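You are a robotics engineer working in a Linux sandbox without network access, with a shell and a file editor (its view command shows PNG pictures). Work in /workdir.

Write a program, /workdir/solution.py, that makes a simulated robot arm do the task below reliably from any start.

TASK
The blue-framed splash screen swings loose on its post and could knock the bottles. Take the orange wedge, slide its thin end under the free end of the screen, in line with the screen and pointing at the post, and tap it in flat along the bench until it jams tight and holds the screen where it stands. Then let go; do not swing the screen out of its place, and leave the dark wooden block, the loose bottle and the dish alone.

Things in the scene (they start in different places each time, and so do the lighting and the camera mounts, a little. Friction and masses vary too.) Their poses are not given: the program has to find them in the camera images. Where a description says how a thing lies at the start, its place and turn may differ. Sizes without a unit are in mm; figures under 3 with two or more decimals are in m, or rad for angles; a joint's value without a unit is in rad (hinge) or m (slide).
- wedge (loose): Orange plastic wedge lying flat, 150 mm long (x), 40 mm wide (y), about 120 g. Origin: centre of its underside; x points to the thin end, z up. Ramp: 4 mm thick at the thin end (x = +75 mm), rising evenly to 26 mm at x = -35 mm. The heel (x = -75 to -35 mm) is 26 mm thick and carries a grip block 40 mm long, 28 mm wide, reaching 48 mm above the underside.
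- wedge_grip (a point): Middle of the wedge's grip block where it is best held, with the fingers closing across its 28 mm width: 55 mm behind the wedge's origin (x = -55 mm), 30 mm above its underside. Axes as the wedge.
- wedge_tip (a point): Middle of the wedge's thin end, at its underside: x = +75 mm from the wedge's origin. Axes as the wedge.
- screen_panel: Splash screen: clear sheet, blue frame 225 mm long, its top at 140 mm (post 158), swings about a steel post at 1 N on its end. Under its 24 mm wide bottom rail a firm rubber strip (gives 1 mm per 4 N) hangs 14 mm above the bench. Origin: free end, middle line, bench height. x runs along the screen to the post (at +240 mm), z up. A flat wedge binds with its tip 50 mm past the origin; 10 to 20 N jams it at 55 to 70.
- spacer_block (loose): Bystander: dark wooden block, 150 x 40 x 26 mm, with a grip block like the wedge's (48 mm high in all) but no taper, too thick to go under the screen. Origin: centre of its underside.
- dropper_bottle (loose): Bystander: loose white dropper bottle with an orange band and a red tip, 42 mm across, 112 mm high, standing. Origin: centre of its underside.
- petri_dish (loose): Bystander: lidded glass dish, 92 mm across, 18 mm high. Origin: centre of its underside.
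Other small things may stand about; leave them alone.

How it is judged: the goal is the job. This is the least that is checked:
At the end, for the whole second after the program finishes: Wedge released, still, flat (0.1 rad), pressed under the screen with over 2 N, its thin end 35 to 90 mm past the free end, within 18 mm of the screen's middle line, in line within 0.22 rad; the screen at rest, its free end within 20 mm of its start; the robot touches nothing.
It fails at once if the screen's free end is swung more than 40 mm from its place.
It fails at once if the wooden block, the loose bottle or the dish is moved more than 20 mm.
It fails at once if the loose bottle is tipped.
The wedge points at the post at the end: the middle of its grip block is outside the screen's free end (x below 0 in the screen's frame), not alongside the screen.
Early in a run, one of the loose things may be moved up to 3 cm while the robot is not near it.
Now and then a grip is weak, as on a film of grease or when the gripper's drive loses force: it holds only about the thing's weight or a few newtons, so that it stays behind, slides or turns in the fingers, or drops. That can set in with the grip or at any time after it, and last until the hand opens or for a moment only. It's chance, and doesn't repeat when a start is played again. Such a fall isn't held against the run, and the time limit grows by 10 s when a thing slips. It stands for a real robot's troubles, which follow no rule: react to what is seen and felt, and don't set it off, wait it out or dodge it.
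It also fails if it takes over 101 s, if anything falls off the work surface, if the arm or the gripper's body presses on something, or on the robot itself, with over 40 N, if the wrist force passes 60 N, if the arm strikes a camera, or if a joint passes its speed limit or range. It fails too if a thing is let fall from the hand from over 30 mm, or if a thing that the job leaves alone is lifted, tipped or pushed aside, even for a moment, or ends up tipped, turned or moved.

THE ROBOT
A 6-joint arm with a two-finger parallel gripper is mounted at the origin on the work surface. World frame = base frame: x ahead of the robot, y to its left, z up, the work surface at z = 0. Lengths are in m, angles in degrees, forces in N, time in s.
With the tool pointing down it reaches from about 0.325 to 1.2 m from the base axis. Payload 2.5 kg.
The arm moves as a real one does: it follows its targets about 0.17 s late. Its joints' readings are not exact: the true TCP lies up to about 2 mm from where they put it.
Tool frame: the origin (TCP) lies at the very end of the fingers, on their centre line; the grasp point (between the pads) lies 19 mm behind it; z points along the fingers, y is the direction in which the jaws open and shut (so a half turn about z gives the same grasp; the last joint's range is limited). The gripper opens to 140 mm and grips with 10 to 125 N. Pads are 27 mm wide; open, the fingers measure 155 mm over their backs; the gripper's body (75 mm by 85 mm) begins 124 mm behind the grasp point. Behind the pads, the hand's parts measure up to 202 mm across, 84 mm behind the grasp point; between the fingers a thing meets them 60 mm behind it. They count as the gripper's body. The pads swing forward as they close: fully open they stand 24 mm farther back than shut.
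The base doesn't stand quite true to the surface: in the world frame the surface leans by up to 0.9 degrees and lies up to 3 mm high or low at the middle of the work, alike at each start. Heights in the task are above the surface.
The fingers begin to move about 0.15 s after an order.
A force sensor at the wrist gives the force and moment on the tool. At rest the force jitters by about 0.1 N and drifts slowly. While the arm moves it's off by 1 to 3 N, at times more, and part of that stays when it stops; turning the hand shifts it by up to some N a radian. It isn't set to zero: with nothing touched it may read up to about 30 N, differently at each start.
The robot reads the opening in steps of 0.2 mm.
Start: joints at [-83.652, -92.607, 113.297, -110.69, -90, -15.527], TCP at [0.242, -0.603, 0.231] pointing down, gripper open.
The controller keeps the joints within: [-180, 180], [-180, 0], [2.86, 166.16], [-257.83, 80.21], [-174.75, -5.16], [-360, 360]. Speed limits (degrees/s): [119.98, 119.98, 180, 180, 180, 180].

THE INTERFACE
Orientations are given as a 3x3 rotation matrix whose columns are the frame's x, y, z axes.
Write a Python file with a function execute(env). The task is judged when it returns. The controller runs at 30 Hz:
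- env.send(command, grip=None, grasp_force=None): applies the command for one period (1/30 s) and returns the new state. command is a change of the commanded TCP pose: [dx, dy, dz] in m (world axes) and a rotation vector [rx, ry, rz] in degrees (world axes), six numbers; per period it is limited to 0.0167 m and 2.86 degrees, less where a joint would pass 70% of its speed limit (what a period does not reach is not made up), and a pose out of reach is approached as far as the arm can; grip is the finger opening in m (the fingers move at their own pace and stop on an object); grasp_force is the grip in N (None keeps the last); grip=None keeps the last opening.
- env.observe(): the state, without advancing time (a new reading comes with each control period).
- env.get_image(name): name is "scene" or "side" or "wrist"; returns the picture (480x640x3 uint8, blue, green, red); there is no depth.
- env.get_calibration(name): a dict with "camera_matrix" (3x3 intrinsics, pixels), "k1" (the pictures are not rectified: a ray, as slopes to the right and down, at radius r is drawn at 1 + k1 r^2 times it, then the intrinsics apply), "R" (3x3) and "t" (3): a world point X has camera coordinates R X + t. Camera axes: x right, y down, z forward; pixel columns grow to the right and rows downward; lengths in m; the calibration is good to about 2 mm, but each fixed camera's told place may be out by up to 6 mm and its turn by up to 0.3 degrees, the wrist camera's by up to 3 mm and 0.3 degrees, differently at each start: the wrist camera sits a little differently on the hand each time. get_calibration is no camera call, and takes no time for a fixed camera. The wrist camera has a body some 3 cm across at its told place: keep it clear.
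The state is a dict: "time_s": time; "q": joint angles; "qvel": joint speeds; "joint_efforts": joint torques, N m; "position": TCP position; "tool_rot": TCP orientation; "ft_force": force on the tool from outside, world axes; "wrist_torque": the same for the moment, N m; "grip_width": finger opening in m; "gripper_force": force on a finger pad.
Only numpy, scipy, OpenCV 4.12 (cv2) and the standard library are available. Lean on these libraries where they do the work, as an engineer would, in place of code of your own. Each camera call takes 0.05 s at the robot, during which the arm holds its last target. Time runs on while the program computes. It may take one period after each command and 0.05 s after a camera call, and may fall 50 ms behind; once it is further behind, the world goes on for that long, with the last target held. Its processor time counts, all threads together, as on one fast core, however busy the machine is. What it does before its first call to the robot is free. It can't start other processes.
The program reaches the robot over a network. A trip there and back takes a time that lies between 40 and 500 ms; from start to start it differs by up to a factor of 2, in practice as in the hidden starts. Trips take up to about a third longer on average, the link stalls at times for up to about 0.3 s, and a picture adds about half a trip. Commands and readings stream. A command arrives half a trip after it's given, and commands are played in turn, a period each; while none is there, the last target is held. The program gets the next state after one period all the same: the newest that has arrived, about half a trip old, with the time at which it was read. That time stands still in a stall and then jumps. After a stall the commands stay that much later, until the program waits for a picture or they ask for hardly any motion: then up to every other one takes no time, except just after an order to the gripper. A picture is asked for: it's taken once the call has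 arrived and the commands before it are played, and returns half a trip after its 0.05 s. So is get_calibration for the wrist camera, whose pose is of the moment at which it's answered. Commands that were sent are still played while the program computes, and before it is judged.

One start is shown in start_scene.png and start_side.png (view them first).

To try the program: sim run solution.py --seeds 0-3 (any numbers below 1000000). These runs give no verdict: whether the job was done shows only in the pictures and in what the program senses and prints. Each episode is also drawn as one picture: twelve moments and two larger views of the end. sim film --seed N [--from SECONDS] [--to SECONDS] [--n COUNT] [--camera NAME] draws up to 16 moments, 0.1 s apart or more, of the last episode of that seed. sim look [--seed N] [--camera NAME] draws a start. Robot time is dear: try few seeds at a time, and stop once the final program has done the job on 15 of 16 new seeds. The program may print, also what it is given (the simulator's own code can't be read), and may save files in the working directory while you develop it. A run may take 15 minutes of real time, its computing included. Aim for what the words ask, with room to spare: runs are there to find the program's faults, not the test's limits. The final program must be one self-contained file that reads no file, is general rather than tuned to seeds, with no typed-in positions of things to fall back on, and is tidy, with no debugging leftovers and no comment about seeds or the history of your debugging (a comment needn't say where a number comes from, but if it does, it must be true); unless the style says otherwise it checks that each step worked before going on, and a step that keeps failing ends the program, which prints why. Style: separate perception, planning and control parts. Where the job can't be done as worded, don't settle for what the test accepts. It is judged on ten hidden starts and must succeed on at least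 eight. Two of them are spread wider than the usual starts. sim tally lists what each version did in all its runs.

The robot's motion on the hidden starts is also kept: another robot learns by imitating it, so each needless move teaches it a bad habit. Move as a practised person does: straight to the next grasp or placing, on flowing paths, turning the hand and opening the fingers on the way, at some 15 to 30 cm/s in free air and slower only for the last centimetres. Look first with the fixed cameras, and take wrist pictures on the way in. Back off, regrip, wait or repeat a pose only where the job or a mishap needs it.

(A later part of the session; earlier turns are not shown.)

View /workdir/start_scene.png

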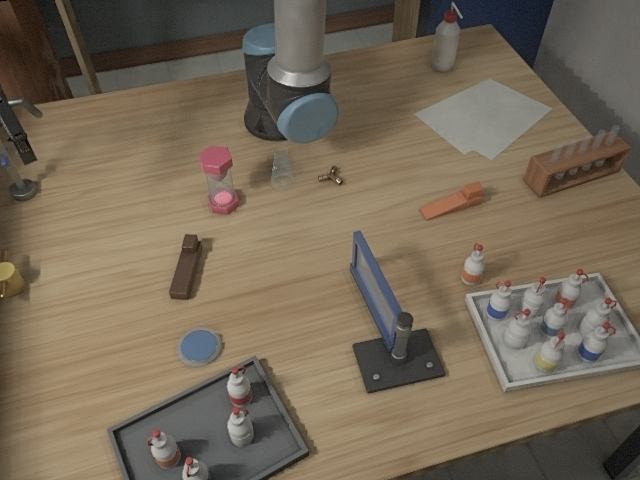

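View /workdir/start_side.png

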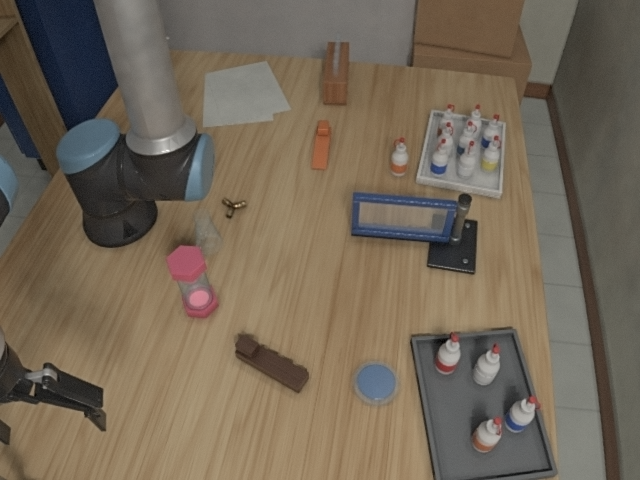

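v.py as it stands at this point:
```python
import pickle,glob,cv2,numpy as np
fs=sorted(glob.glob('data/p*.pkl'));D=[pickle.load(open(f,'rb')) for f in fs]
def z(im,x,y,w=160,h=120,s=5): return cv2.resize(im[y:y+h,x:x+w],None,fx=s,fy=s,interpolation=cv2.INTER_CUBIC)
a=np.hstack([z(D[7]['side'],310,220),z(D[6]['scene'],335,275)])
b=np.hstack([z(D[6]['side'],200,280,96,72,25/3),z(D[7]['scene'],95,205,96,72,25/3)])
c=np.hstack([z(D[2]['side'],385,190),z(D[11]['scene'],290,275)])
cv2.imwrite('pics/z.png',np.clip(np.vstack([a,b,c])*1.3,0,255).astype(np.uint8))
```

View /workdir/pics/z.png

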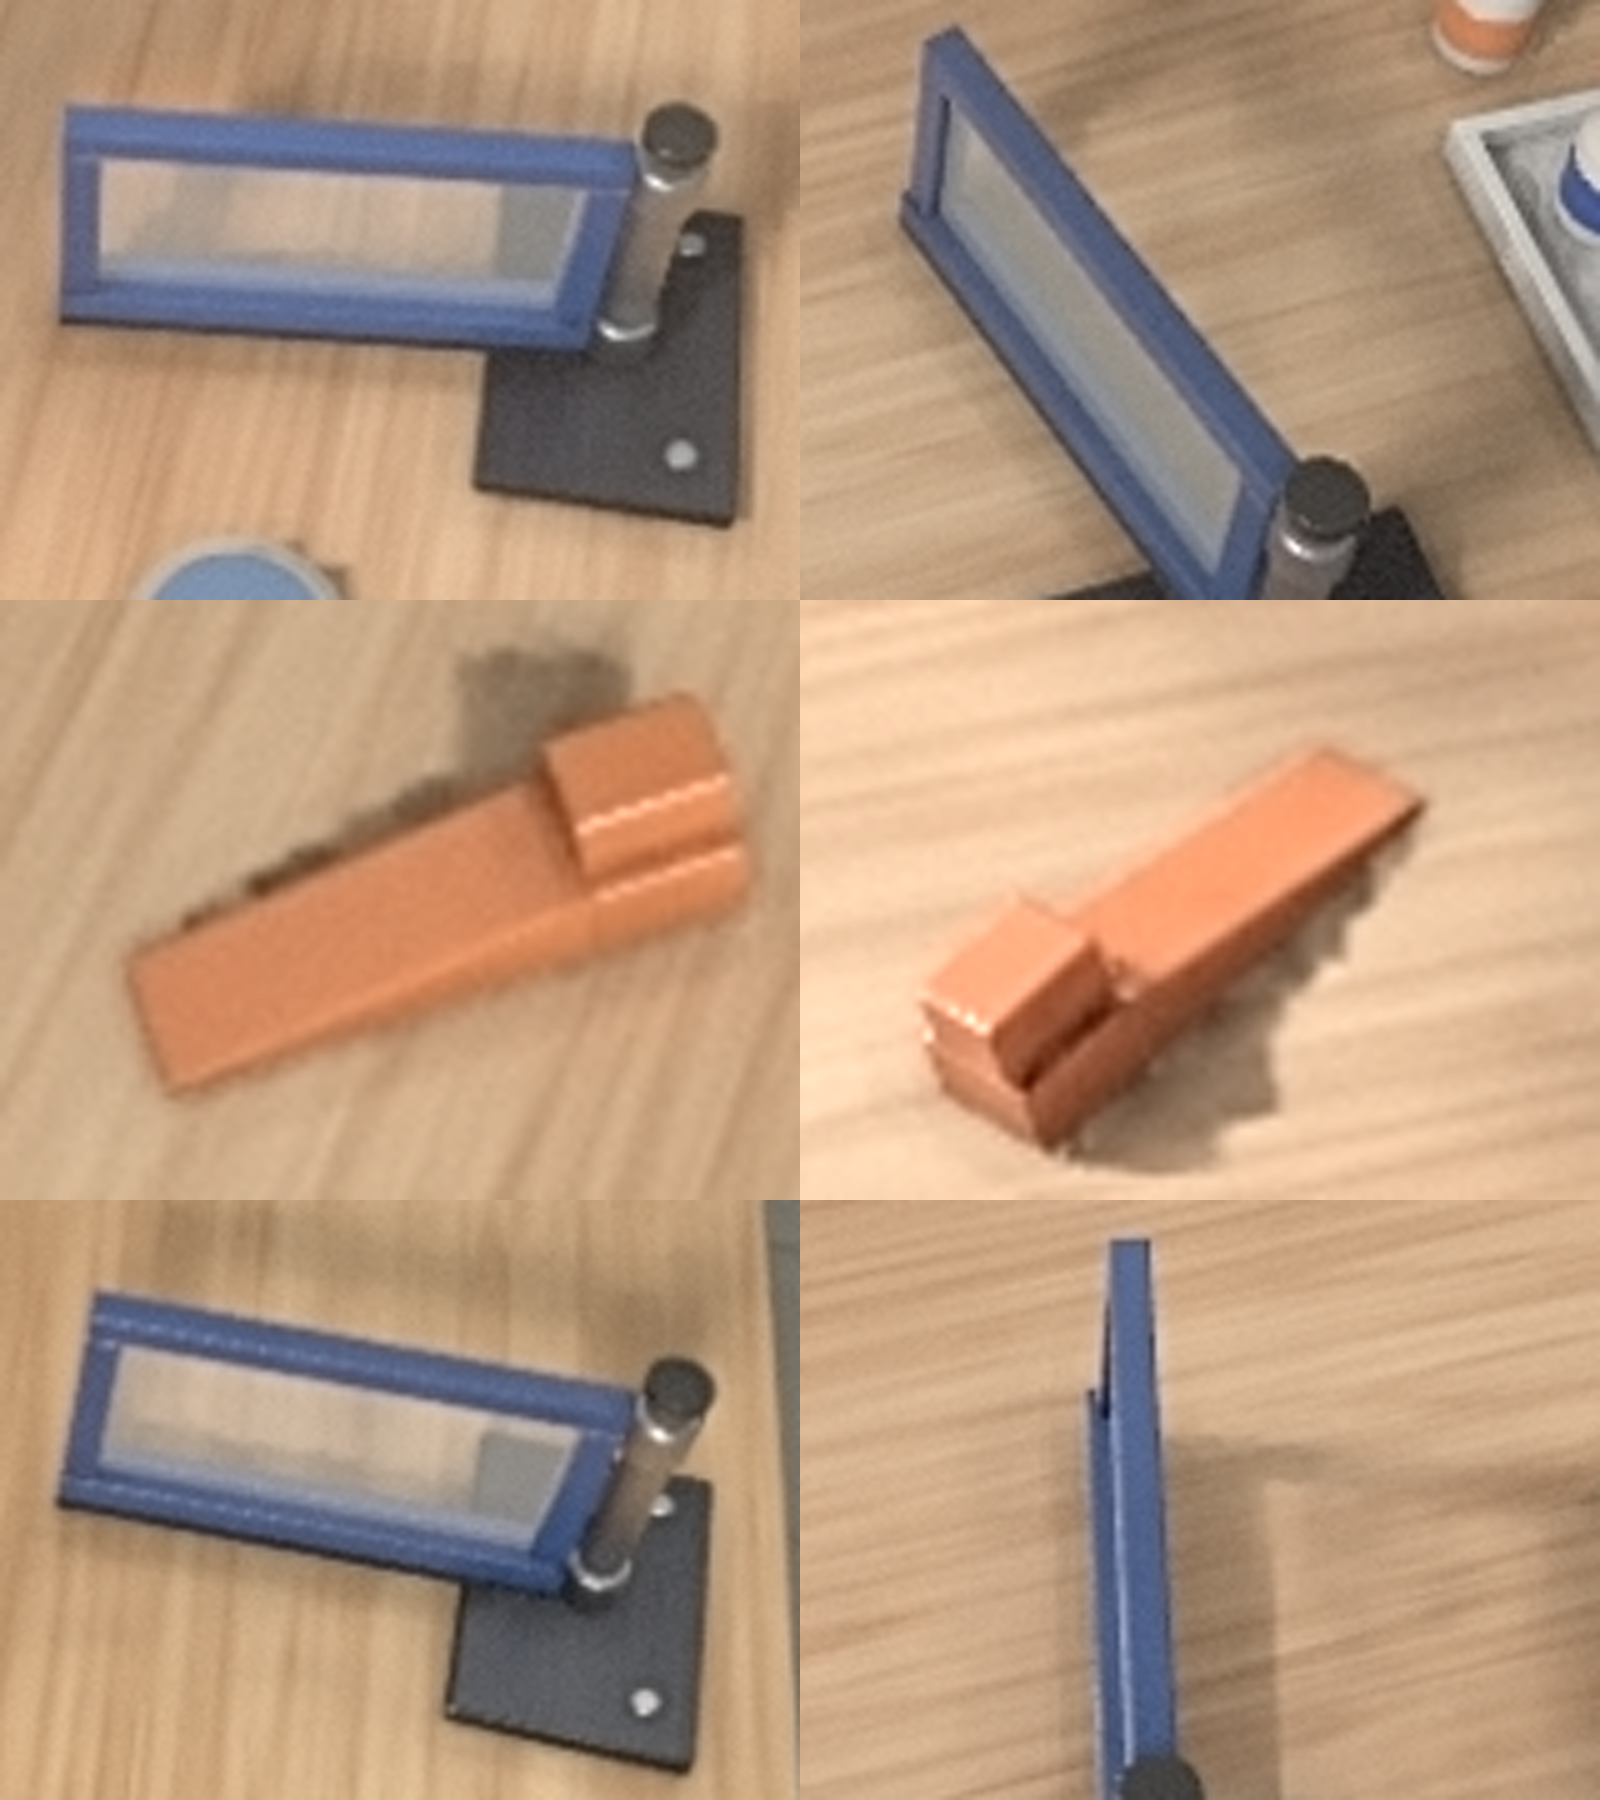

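```bash
cd /workdir; cat > v.py <<'E'
import pickle,glob,cv2,numpy as np
fs=sorted(glob.glob('data/p*.pkl'));D=[pickle.load(open(f,'rb')) for f in fs]
rows=[]
for i,n in [(0,'scene'),(7,'scene'),(12,'side'),(13,'side')]:
    im=cv2.GaussianBlur(D[i][n].astype(np.float32),(0,0),.8)+4
    L=np.log(im);rg=L[...,2]-L[...,1];gb=L[...,1]-L[...,0]
    print(np.median(rg[200:350,150:450]),np.median(gb[200:350,150:450]))
    f=lambda a,lo,hi:cv2.applyColorMap(np.clip((a-lo)/(hi-lo)*255,0,255).astype(np.uint8),cv2.COLORMAP_TURBO)
    rows.append(np.hstack([D[i][n],f(rg,-.2,.8),f(gb,-.5,.6)]))
cv2.imwrite('pics/z.png',np.vstack(rows))
E
python3 v.py
```

View /workdir/pics/z.png

```text
0.17199063 0.19426394
0.18138313 0.20100856
0.17957926 0.25418591
0.1697185 0.2286911
```

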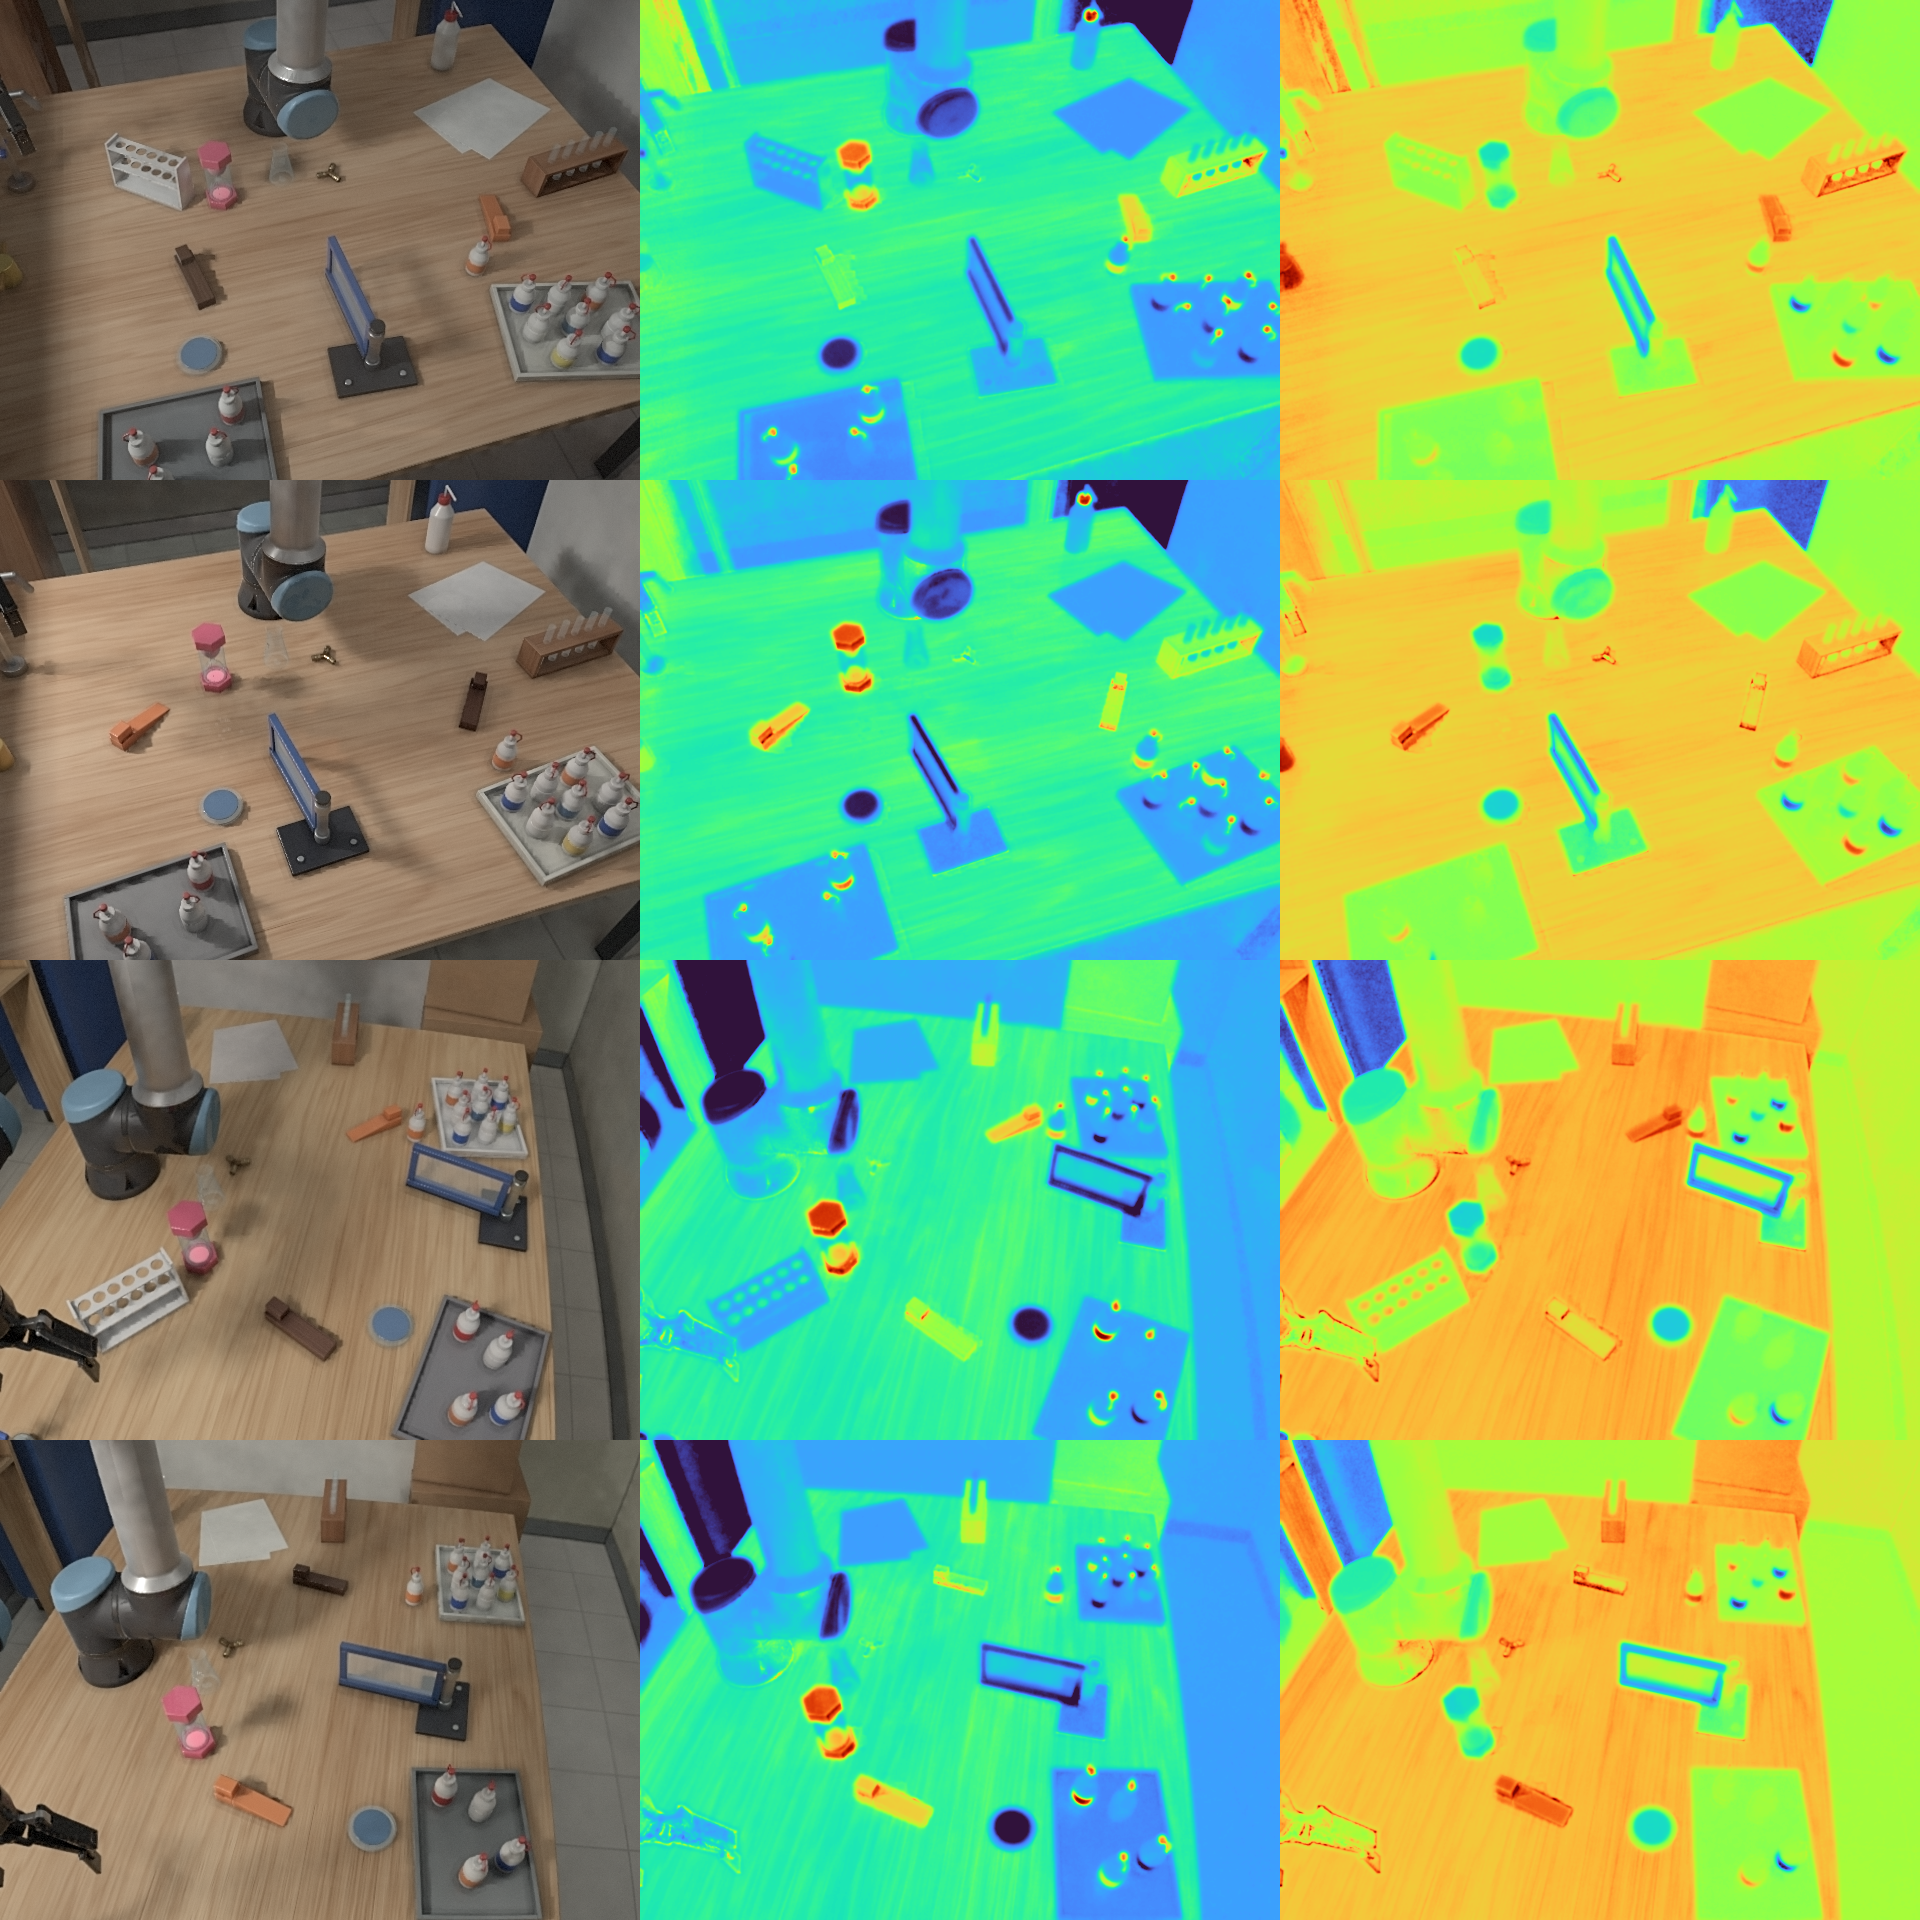

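```bash
cd /workdir; cat > part_perc.py <<'E'
import itertools
from collections import namedtuple

import cv2
import numpy as np
from scipy.spatial.transform import Rotation

def box(xs, ys, zs):
    return np.array(list(itertools.product(xs, ys, zs)), float)

WEDGE = [
    np.vstack([box([-.035], [-.02, .02], [0, .026]), box([.075], [-.02, .02], [0, .004])]),
    box([-.075, -.035], [-.02, .02], [0, .026]),
    box([-.075, -.035], [-.014, .014], [.026, .048]),
]
def screen_model(w=.007,top=.126,lo=.019,hi=.032,up=.014,L=.225):
  return [
    box([0, L], [-.012, .012], [lo, hi]),
    box([0, L], [-w, w], [top, .140]),
    box([0, up], [-w, w], [hi, top]),
    box([L-up, L], [-w, w], [hi, top]),
]
SCREEN=screen_model()

def rot_z(a):
    c, s = np.cos(a), np.sin(a)
    return np.array([[c, -s, 0], [s, c, 0], [0, 0, 1.]])

def place(points, pose):
    """pose: x, y, z, yaw, pitch"""
    c, s = np.cos(pose[4]), np.sin(pose[4])
    return points @ (rot_z(pose[3]) @ [[c, 0, s], [0, 1, 0], [-s, 0, c]]).T + pose[:3]

def ramp(v, lo, hi):
    return np.clip((v - lo) / (hi - lo), 0, 1)

class View:
    def __init__(self, image, cal):
        self.K, self.k1 = np.array(cal["camera_matrix"]), cal["k1"]
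        self.R, self.t = np.array(cal["R"]), np.array(cal["t"])
        self.centre = -self.R.T @ self.t
        b, g, r = cv2.split(cv2.log(cv2.GaussianBlur(image.astype(np.float32), (0, 0), .8) + 4))
        rg, gb = r - g, g - b
        wood = (rg + gb)[::4, ::4] > .2
        rg = rg - np.median(rg[::4, ::4][wood])
        gb = gb - np.median(gb[::4, ::4][wood])
        self.rg,self.gb=rg,gb
        self.orange = ramp(rg, .07, .25) * ramp(gb, -.08, 0)
        self.blue = ramp(-rg - gb, .5, .85)
        self.foreign = ((np.abs(rg) > .075) | (np.abs(gb) > .1)).astype(np.float32)

    def project(self, points):
        c = points @ self.R.T + self.t
        s = c[..., :2] / np.maximum(c[..., 2:], .02)
        s = s * (1 + self.k1 * np.minimum((s * s).sum(-1, keepdims=True), 1.2))
        return s * self.K[[0, 1], [0, 1]] + self.K[:2, 2]

    def backproject(self, pixels, z):
        s = cv2.undistortPoints(np.float64(pixels).reshape(-1, 1, 2), self.K, np.array([self.k1, 0, 0, 0]))
        rays = np.c_[s[:, 0], np.ones(len(s))] @ self.R
        return self.centre + rays * ((z - self.centre[2]) / rays[:, 2:])

def sample(layer, pixels, outside=0.):
    flat = np.float32(pixels).reshape(len(pixels), -1, 2)
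    return cv2.remap(layer, flat, None, cv2.INTER_LINEAR, borderMode=cv2.BORDER_CONSTANT,
                     borderValue=outside).reshape(pixels.shape[:-1])

def outline(view, model, pose, spacing):
    hulls = []
    for part in model:
        px = view.project(place(part, pose))
        order = cv2.convexHull(np.float32(px), returnPoints=False)[:, 0]
        a = px[order]
        edge = np.roll(a, -1, 0) - a
        length = np.linalg.norm(edge, axis=1) + 1e-9
        hulls.append((part[order], a, np.c_[edge[:, 1], -edge[:, 0]] / length[:, None], length))
    points, normals = [], []
    for corners, a, normal, length in hulls:
        count = np.minimum(length / spacing + .5, 40).astype(int)
        edge = np.repeat(np.arange(len(a)), count)
        along = (np.arange(len(edge)) - (np.cumsum(count) - count)[edge] + .5) / count[edge]
        points.append(corners[edge] + along[:, None] * (np.roll(corners, -1, 0) - corners)[edge])
        normals.append(normal[edge])
    points, normals = np.vstack(points), np.vstack(normals)
    px = view.project(place(points, pose))
    keep = (px > 2).all(1) & (px < [637, 477]).all(1)
    for _, a, normal, _ in hulls:
        keep &= (((px + 1.5 * normals)[:, None] - a) * normal).sum(-1).max(1) > 0
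    return points[keep], px[keep], normals[keep]

def fit(views, colour, model, pose, spread, reaches=(10, 6, 4, 3), shift=.005):
    """returns pose, share of the outline that lies on a colour edge"""
    start = np.array(pose, float)
    n = 5 + 3 * len(views)
    sigma = np.r_[spread, [shift] * (n - 5)]
    x = np.zeros(n)
    for reach in reaches:
        rows, errors = [], []
        for i, view in enumerate(views):
            pose = start + x[:5]
            pose[:3] += x[5 + 3 * i:8 + 3 * i]
            points, px, normals = outline(view, model, pose, 4)
            if not len(points):
                continue
            steps = np.arange(-reach - 2, reach + 2.1, .5)
            profile = sample(getattr(view, colour), px[:, None] + steps[:, None] * normals[:, None], np.nan)
            fall = np.nan_to_num(profile[:, :-8] - profile[:, 8:])
            fine = np.nan_to_num(profile[:, 3:-5] - profile[:, 5:-3])
            steps = steps[4:-4]
            best = ((fall + fine) * (1 - .3 * (steps / reach) ** 2)).argmax(1)
            weight = np.maximum(fine, 0) * (np.abs(steps - steps[best, None]) <= 2) + 1e-9
            error = (weight * steps).sum(1) / weight.sum(1)
            error[fall[np.arange(len(px)), best] < .35] = np.nan
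            J = np.zeros((len(px), n))
            for k, d in enumerate(np.eye(5) * 1e-4):
                J[:, k] = ((view.project(place(points, pose + d)) - px) * normals).sum(1) / 1e-4
            J[:, 5 + 3 * i:8 + 3 * i] = J[:, :3]
            rows.append(J)
            errors.append(error)
        if not rows:
            return start, 0.
        J, error = np.vstack(rows), np.concatenate(errors)
        seen = np.isfinite(error)
        J, error = J[seen], error[seen]
        step = np.zeros(n)
        for _ in range(4):
            w = .25 / (1 + ((error - J @ step) / (reach / 3)) ** 2)
            step = np.linalg.solve((J.T * w) @ J + np.diag(sigma ** -2.), (J.T * w) @ error - x / sigma ** 2)
        x += step
    res=error - J @ step
    fit.x=x; fit.rms=np.sqrt(np.mean(res**2)) if len(res) else 9;fit.mean=np.mean(res)
    return start + x[:5], (np.abs(res) < 1.5).sum() / len(seen)

def wedge_guesses(view):
    count, labels, stats, _ = cv2.connectedComponentsWithStats(np.uint8(view.orange > .8))
    for k in np.flatnonzero(stats[1:, 4] > 120) + 1:
        contour = max(cv2.findContours(np.uint8(labels == k), cv2.RETR_EXTERNAL, cv2.CHAIN_APPROX_SIMPLE)[0], key=len)
        ground = view.backproject(contour[:, 0], .018)
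        centre, size, angle = cv2.minAreaRect(np.float32(ground[:, :2]))
        if .08 < max(size) < .22 and .02 < min(size) < .1 and .25 < np.hypot(*centre) < 1.1 and centre[0]>0:
            yaw = np.radians(angle + 90 * (size[1] > size[0]))
            yield np.r_[centre, 0, yaw, 0]
            yield np.r_[centre, 0, yaw + np.pi, 0]

def find_wedge(views):
    fits = [fit(views, "orange", WEDGE, g, [.05, .05, .004, .5, 1e-4]) for v in views for g in wedge_guesses(v)]
    find_wedge.all=sorted([round(f[1],2) for f in fits])[::-1]
    return max(fits, key=lambda f: f[1])

def find_screen(views):
    grid = np.stack(np.meshgrid(np.arange(.25, 1.1, .006), np.arange(-.6, .6, .006), [.133]), -1)[:, :, 0]
    blue = [cv2.dilate(v.blue, np.ones((5, 5), np.uint8)) for v in views]
    corners = grid[np.min([sample(b, v.project(grid)) for b, v in zip(blue, views)], 0) > .8]
    corners = corners[::len(corners) // 400 + 1] - [0, 0, .133]
    xs = np.linspace(.007, .218, 6)
    frame = np.vstack([box(xs, [0], [.025, .133]), box(xs[[0, -1]], [0], [.06, .1])])
    pane = box([.07, .15], [0], [.08])
    plate = box([.23,.26], [-.04, .04], [.005])
    yaws = np.radians(np.arange(-180, 180, 4))
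    points = np.vstack([frame, pane, plate])
    turned = np.array([points @ rot_z(a).T for a in yaws])
    score = 0
    for b, v in zip(blue, views):
        px = v.project(np.float32(corners[:, None, None]) + np.float32(turned))
        score = score + sample(b, px[:, :, :len(frame)]).mean(-1) - .1*sample(b, px[:, :, len(frame):-4]).mean(-1) + .2 * sample(v.foreign, px[:, :, -4:]).mean(-1)
    i, j = np.unravel_index(score.argmax(), score.shape)
    return fit(views, "blue", SCREEN, np.r_[corners[i], yaws[j], 0], [.03, .03, .004, .3, 1e-4], (6, 5, 4, 3))
E
cat > t1.py <<'E'
import pickle,glob,time
from part_perc import *
cv2.setNumThreads(1)
np.set_printoptions(precision=4,suppress=True,linewidth=200)
D=[pickle.load(open(f,'rb')) for f in sorted(glob.glob('data/p*.pkl'))]
tiles=[]
for d in D:
    t=time.process_time();V=[View(d[n],d[n+'_cal']) for n in('scene','side')];t1=time.process_time()
    w,qw=find_wedge(V);t2=time.process_time();s,qs=find_screen(V);t3=time.process_time()
    print(w[:4],find_wedge.all,s[:4],'%.2f rms %.2f mean %.2f'%(qs,fit.rms,fit.mean),'t %.2f %.2f %.2f'%(t1-t,t2-t1,t3-t2))
    row=[]
    for M,p,c in((WEDGE,w,[0,0,.02]),(SCREEN,s,[.11,0,.08])):
      for v,n in zip(V,('scene','side')):
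        u=v.project(place(np.array([c]),p))[0];h=50 if M is WEDGE else 80;sc=150/h
        A=np.array([[sc,0,150-sc*u[0]],[0,sc,150-sc*u[1]]]);im=cv2.warpAffine(d[n],A,(300,300),flags=cv2.INTER_CUBIC)
        for q in outline(v,M,p,3)[1]: cv2.circle(im,tuple(np.round(A@[*q,1]).astype(int)),1,(0,255,0),-1)
        row.append(im)
    tiles.append(np.hstack(row))
cv2.imwrite('pics/z.png',np.hstack([np.vstack(tiles[:7]),np.vstack(tiles[7:14])]))
E
OMP_NUM_THREADS=1 python3 t1.py
```

View /workdir/pics/z.png

```text
[0.5207 0.4204 0.0013 2.8865] [np.float64(0.94), np.float64(0.94), np.float64(0.6), np.float64(0.52), np.float64(0.29), np.float64(0.18)] [ 0.7974 -0.0053 -0.0031 -3.1065] 0.53 rms 1.41 mean -1.11 t 0.02 0.06 0.04
[ 0.4382 -0.3964 -0.0018  0.7667] [np.float64(0.88), np.float64(0.88), np.float64(0.56), np.float64(0.55), np.float64(0.45), np.float64(0.31)] [ 0.7028  0.0757 -0.0042 -0.039 ] 0.47 rms 1.76 mean -1.40 t 0.02 0.04 0.07
[ 0.4892 -0.2946 -0.0009  0.4084] [np.float64(0.89), np.float64(0.89), np.float64(0.65), np.float64(0.64), np.float64(0.26), np.float64(0.21)] [ 0.6979 -0.0178 -0.0025 -0.0686] 0.46 rms 1.60 mean -1.30 t 0.01 0.04 0.06
[0.472  0.284  0.002  4.1018] [np.float64(0.98), np.float64(0.98), np.float64(0.56), np.float64(0.56), np.float64(0.38), np.float64(0.35), np.float64(0.34), np.float64(0.31), np.float64(0.25), np.float64(0.18)] [ 0.6939  0.179  -0.0006 -0.2773] 0.56 rms 1.46 mean -0.89 t 0.01 0.06 0.04
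[0.4372 0.3643 0.0003 1.7221] [np.float64(1.0), np.float64(1.0), np.float64(0.6), np.float64(0.59), np.float64(0.26), np.float64(0.2)] [ 0.5358  0.1009 -0.0027 -0.2212] 0.60 rms 1.41 mean -1.09 t 0.01 0.04 0.02
[0.4643 0.2694 0.0004 1.4218] [np.float64(0.99), np.float64(0.99), np.float64(0.52), np.float64(0.52)] [ 0.7016 -0.06   -0.0035 -0.0608] 0.56 rms 1.46 mean -1.19 t 0.01 0.02 0.04
[ 0.4111 -0.2537 -0.0001  3.7919] [np.float64(1.0), np.float64(1.0), np.float64(0.56), np.float64(0.55)] [ 0.9317  0.06   -0.0009 -2.9539] 0.48 rms 1.65 mean -1.30 t 0.02 0.03 0.02
[ 0.3786 -0.3961 -0.0017  2.2901] [np.float64(0.98), np.float64(0.98), np.float64(0.62), np.float64(0.62)] [ 0.5462 -0.1159 -0.0042  0.1382] 0.46 rms 1.64 mean -1.38 t 0.01 0.03 0.05
Traceback (most recent call last):
  File "/workdir/t1.py", line 9, in <module>
    w,qw=find_wedge(V);t2=time.process_time();s,qs=find_screen(V);t3=time.process_time()
                                                   ~~~~~~~~~~~^^^
  File "/workdir/part_perc.py", line 165, in find_screen
    score = score + sample(b, px[:, :, :len(frame)]).mean(-1) - .1*sample(b, px[:, :, len(frame):-4]).mean(-1) + .2 * sample(v.foreign, px[:, :, -4:]).mean(-1)
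                    ~~~~~~^^^^^^^^^^^^^^^^^^^^^^^^^^
  File "/workdir/part_perc.py", line 64, in sample
    flat = np.float32(pixels).reshape(len(pixels), -1, 2)
ValueError: cannot reshape array of size 0 into shape (0,newaxis,2)
```

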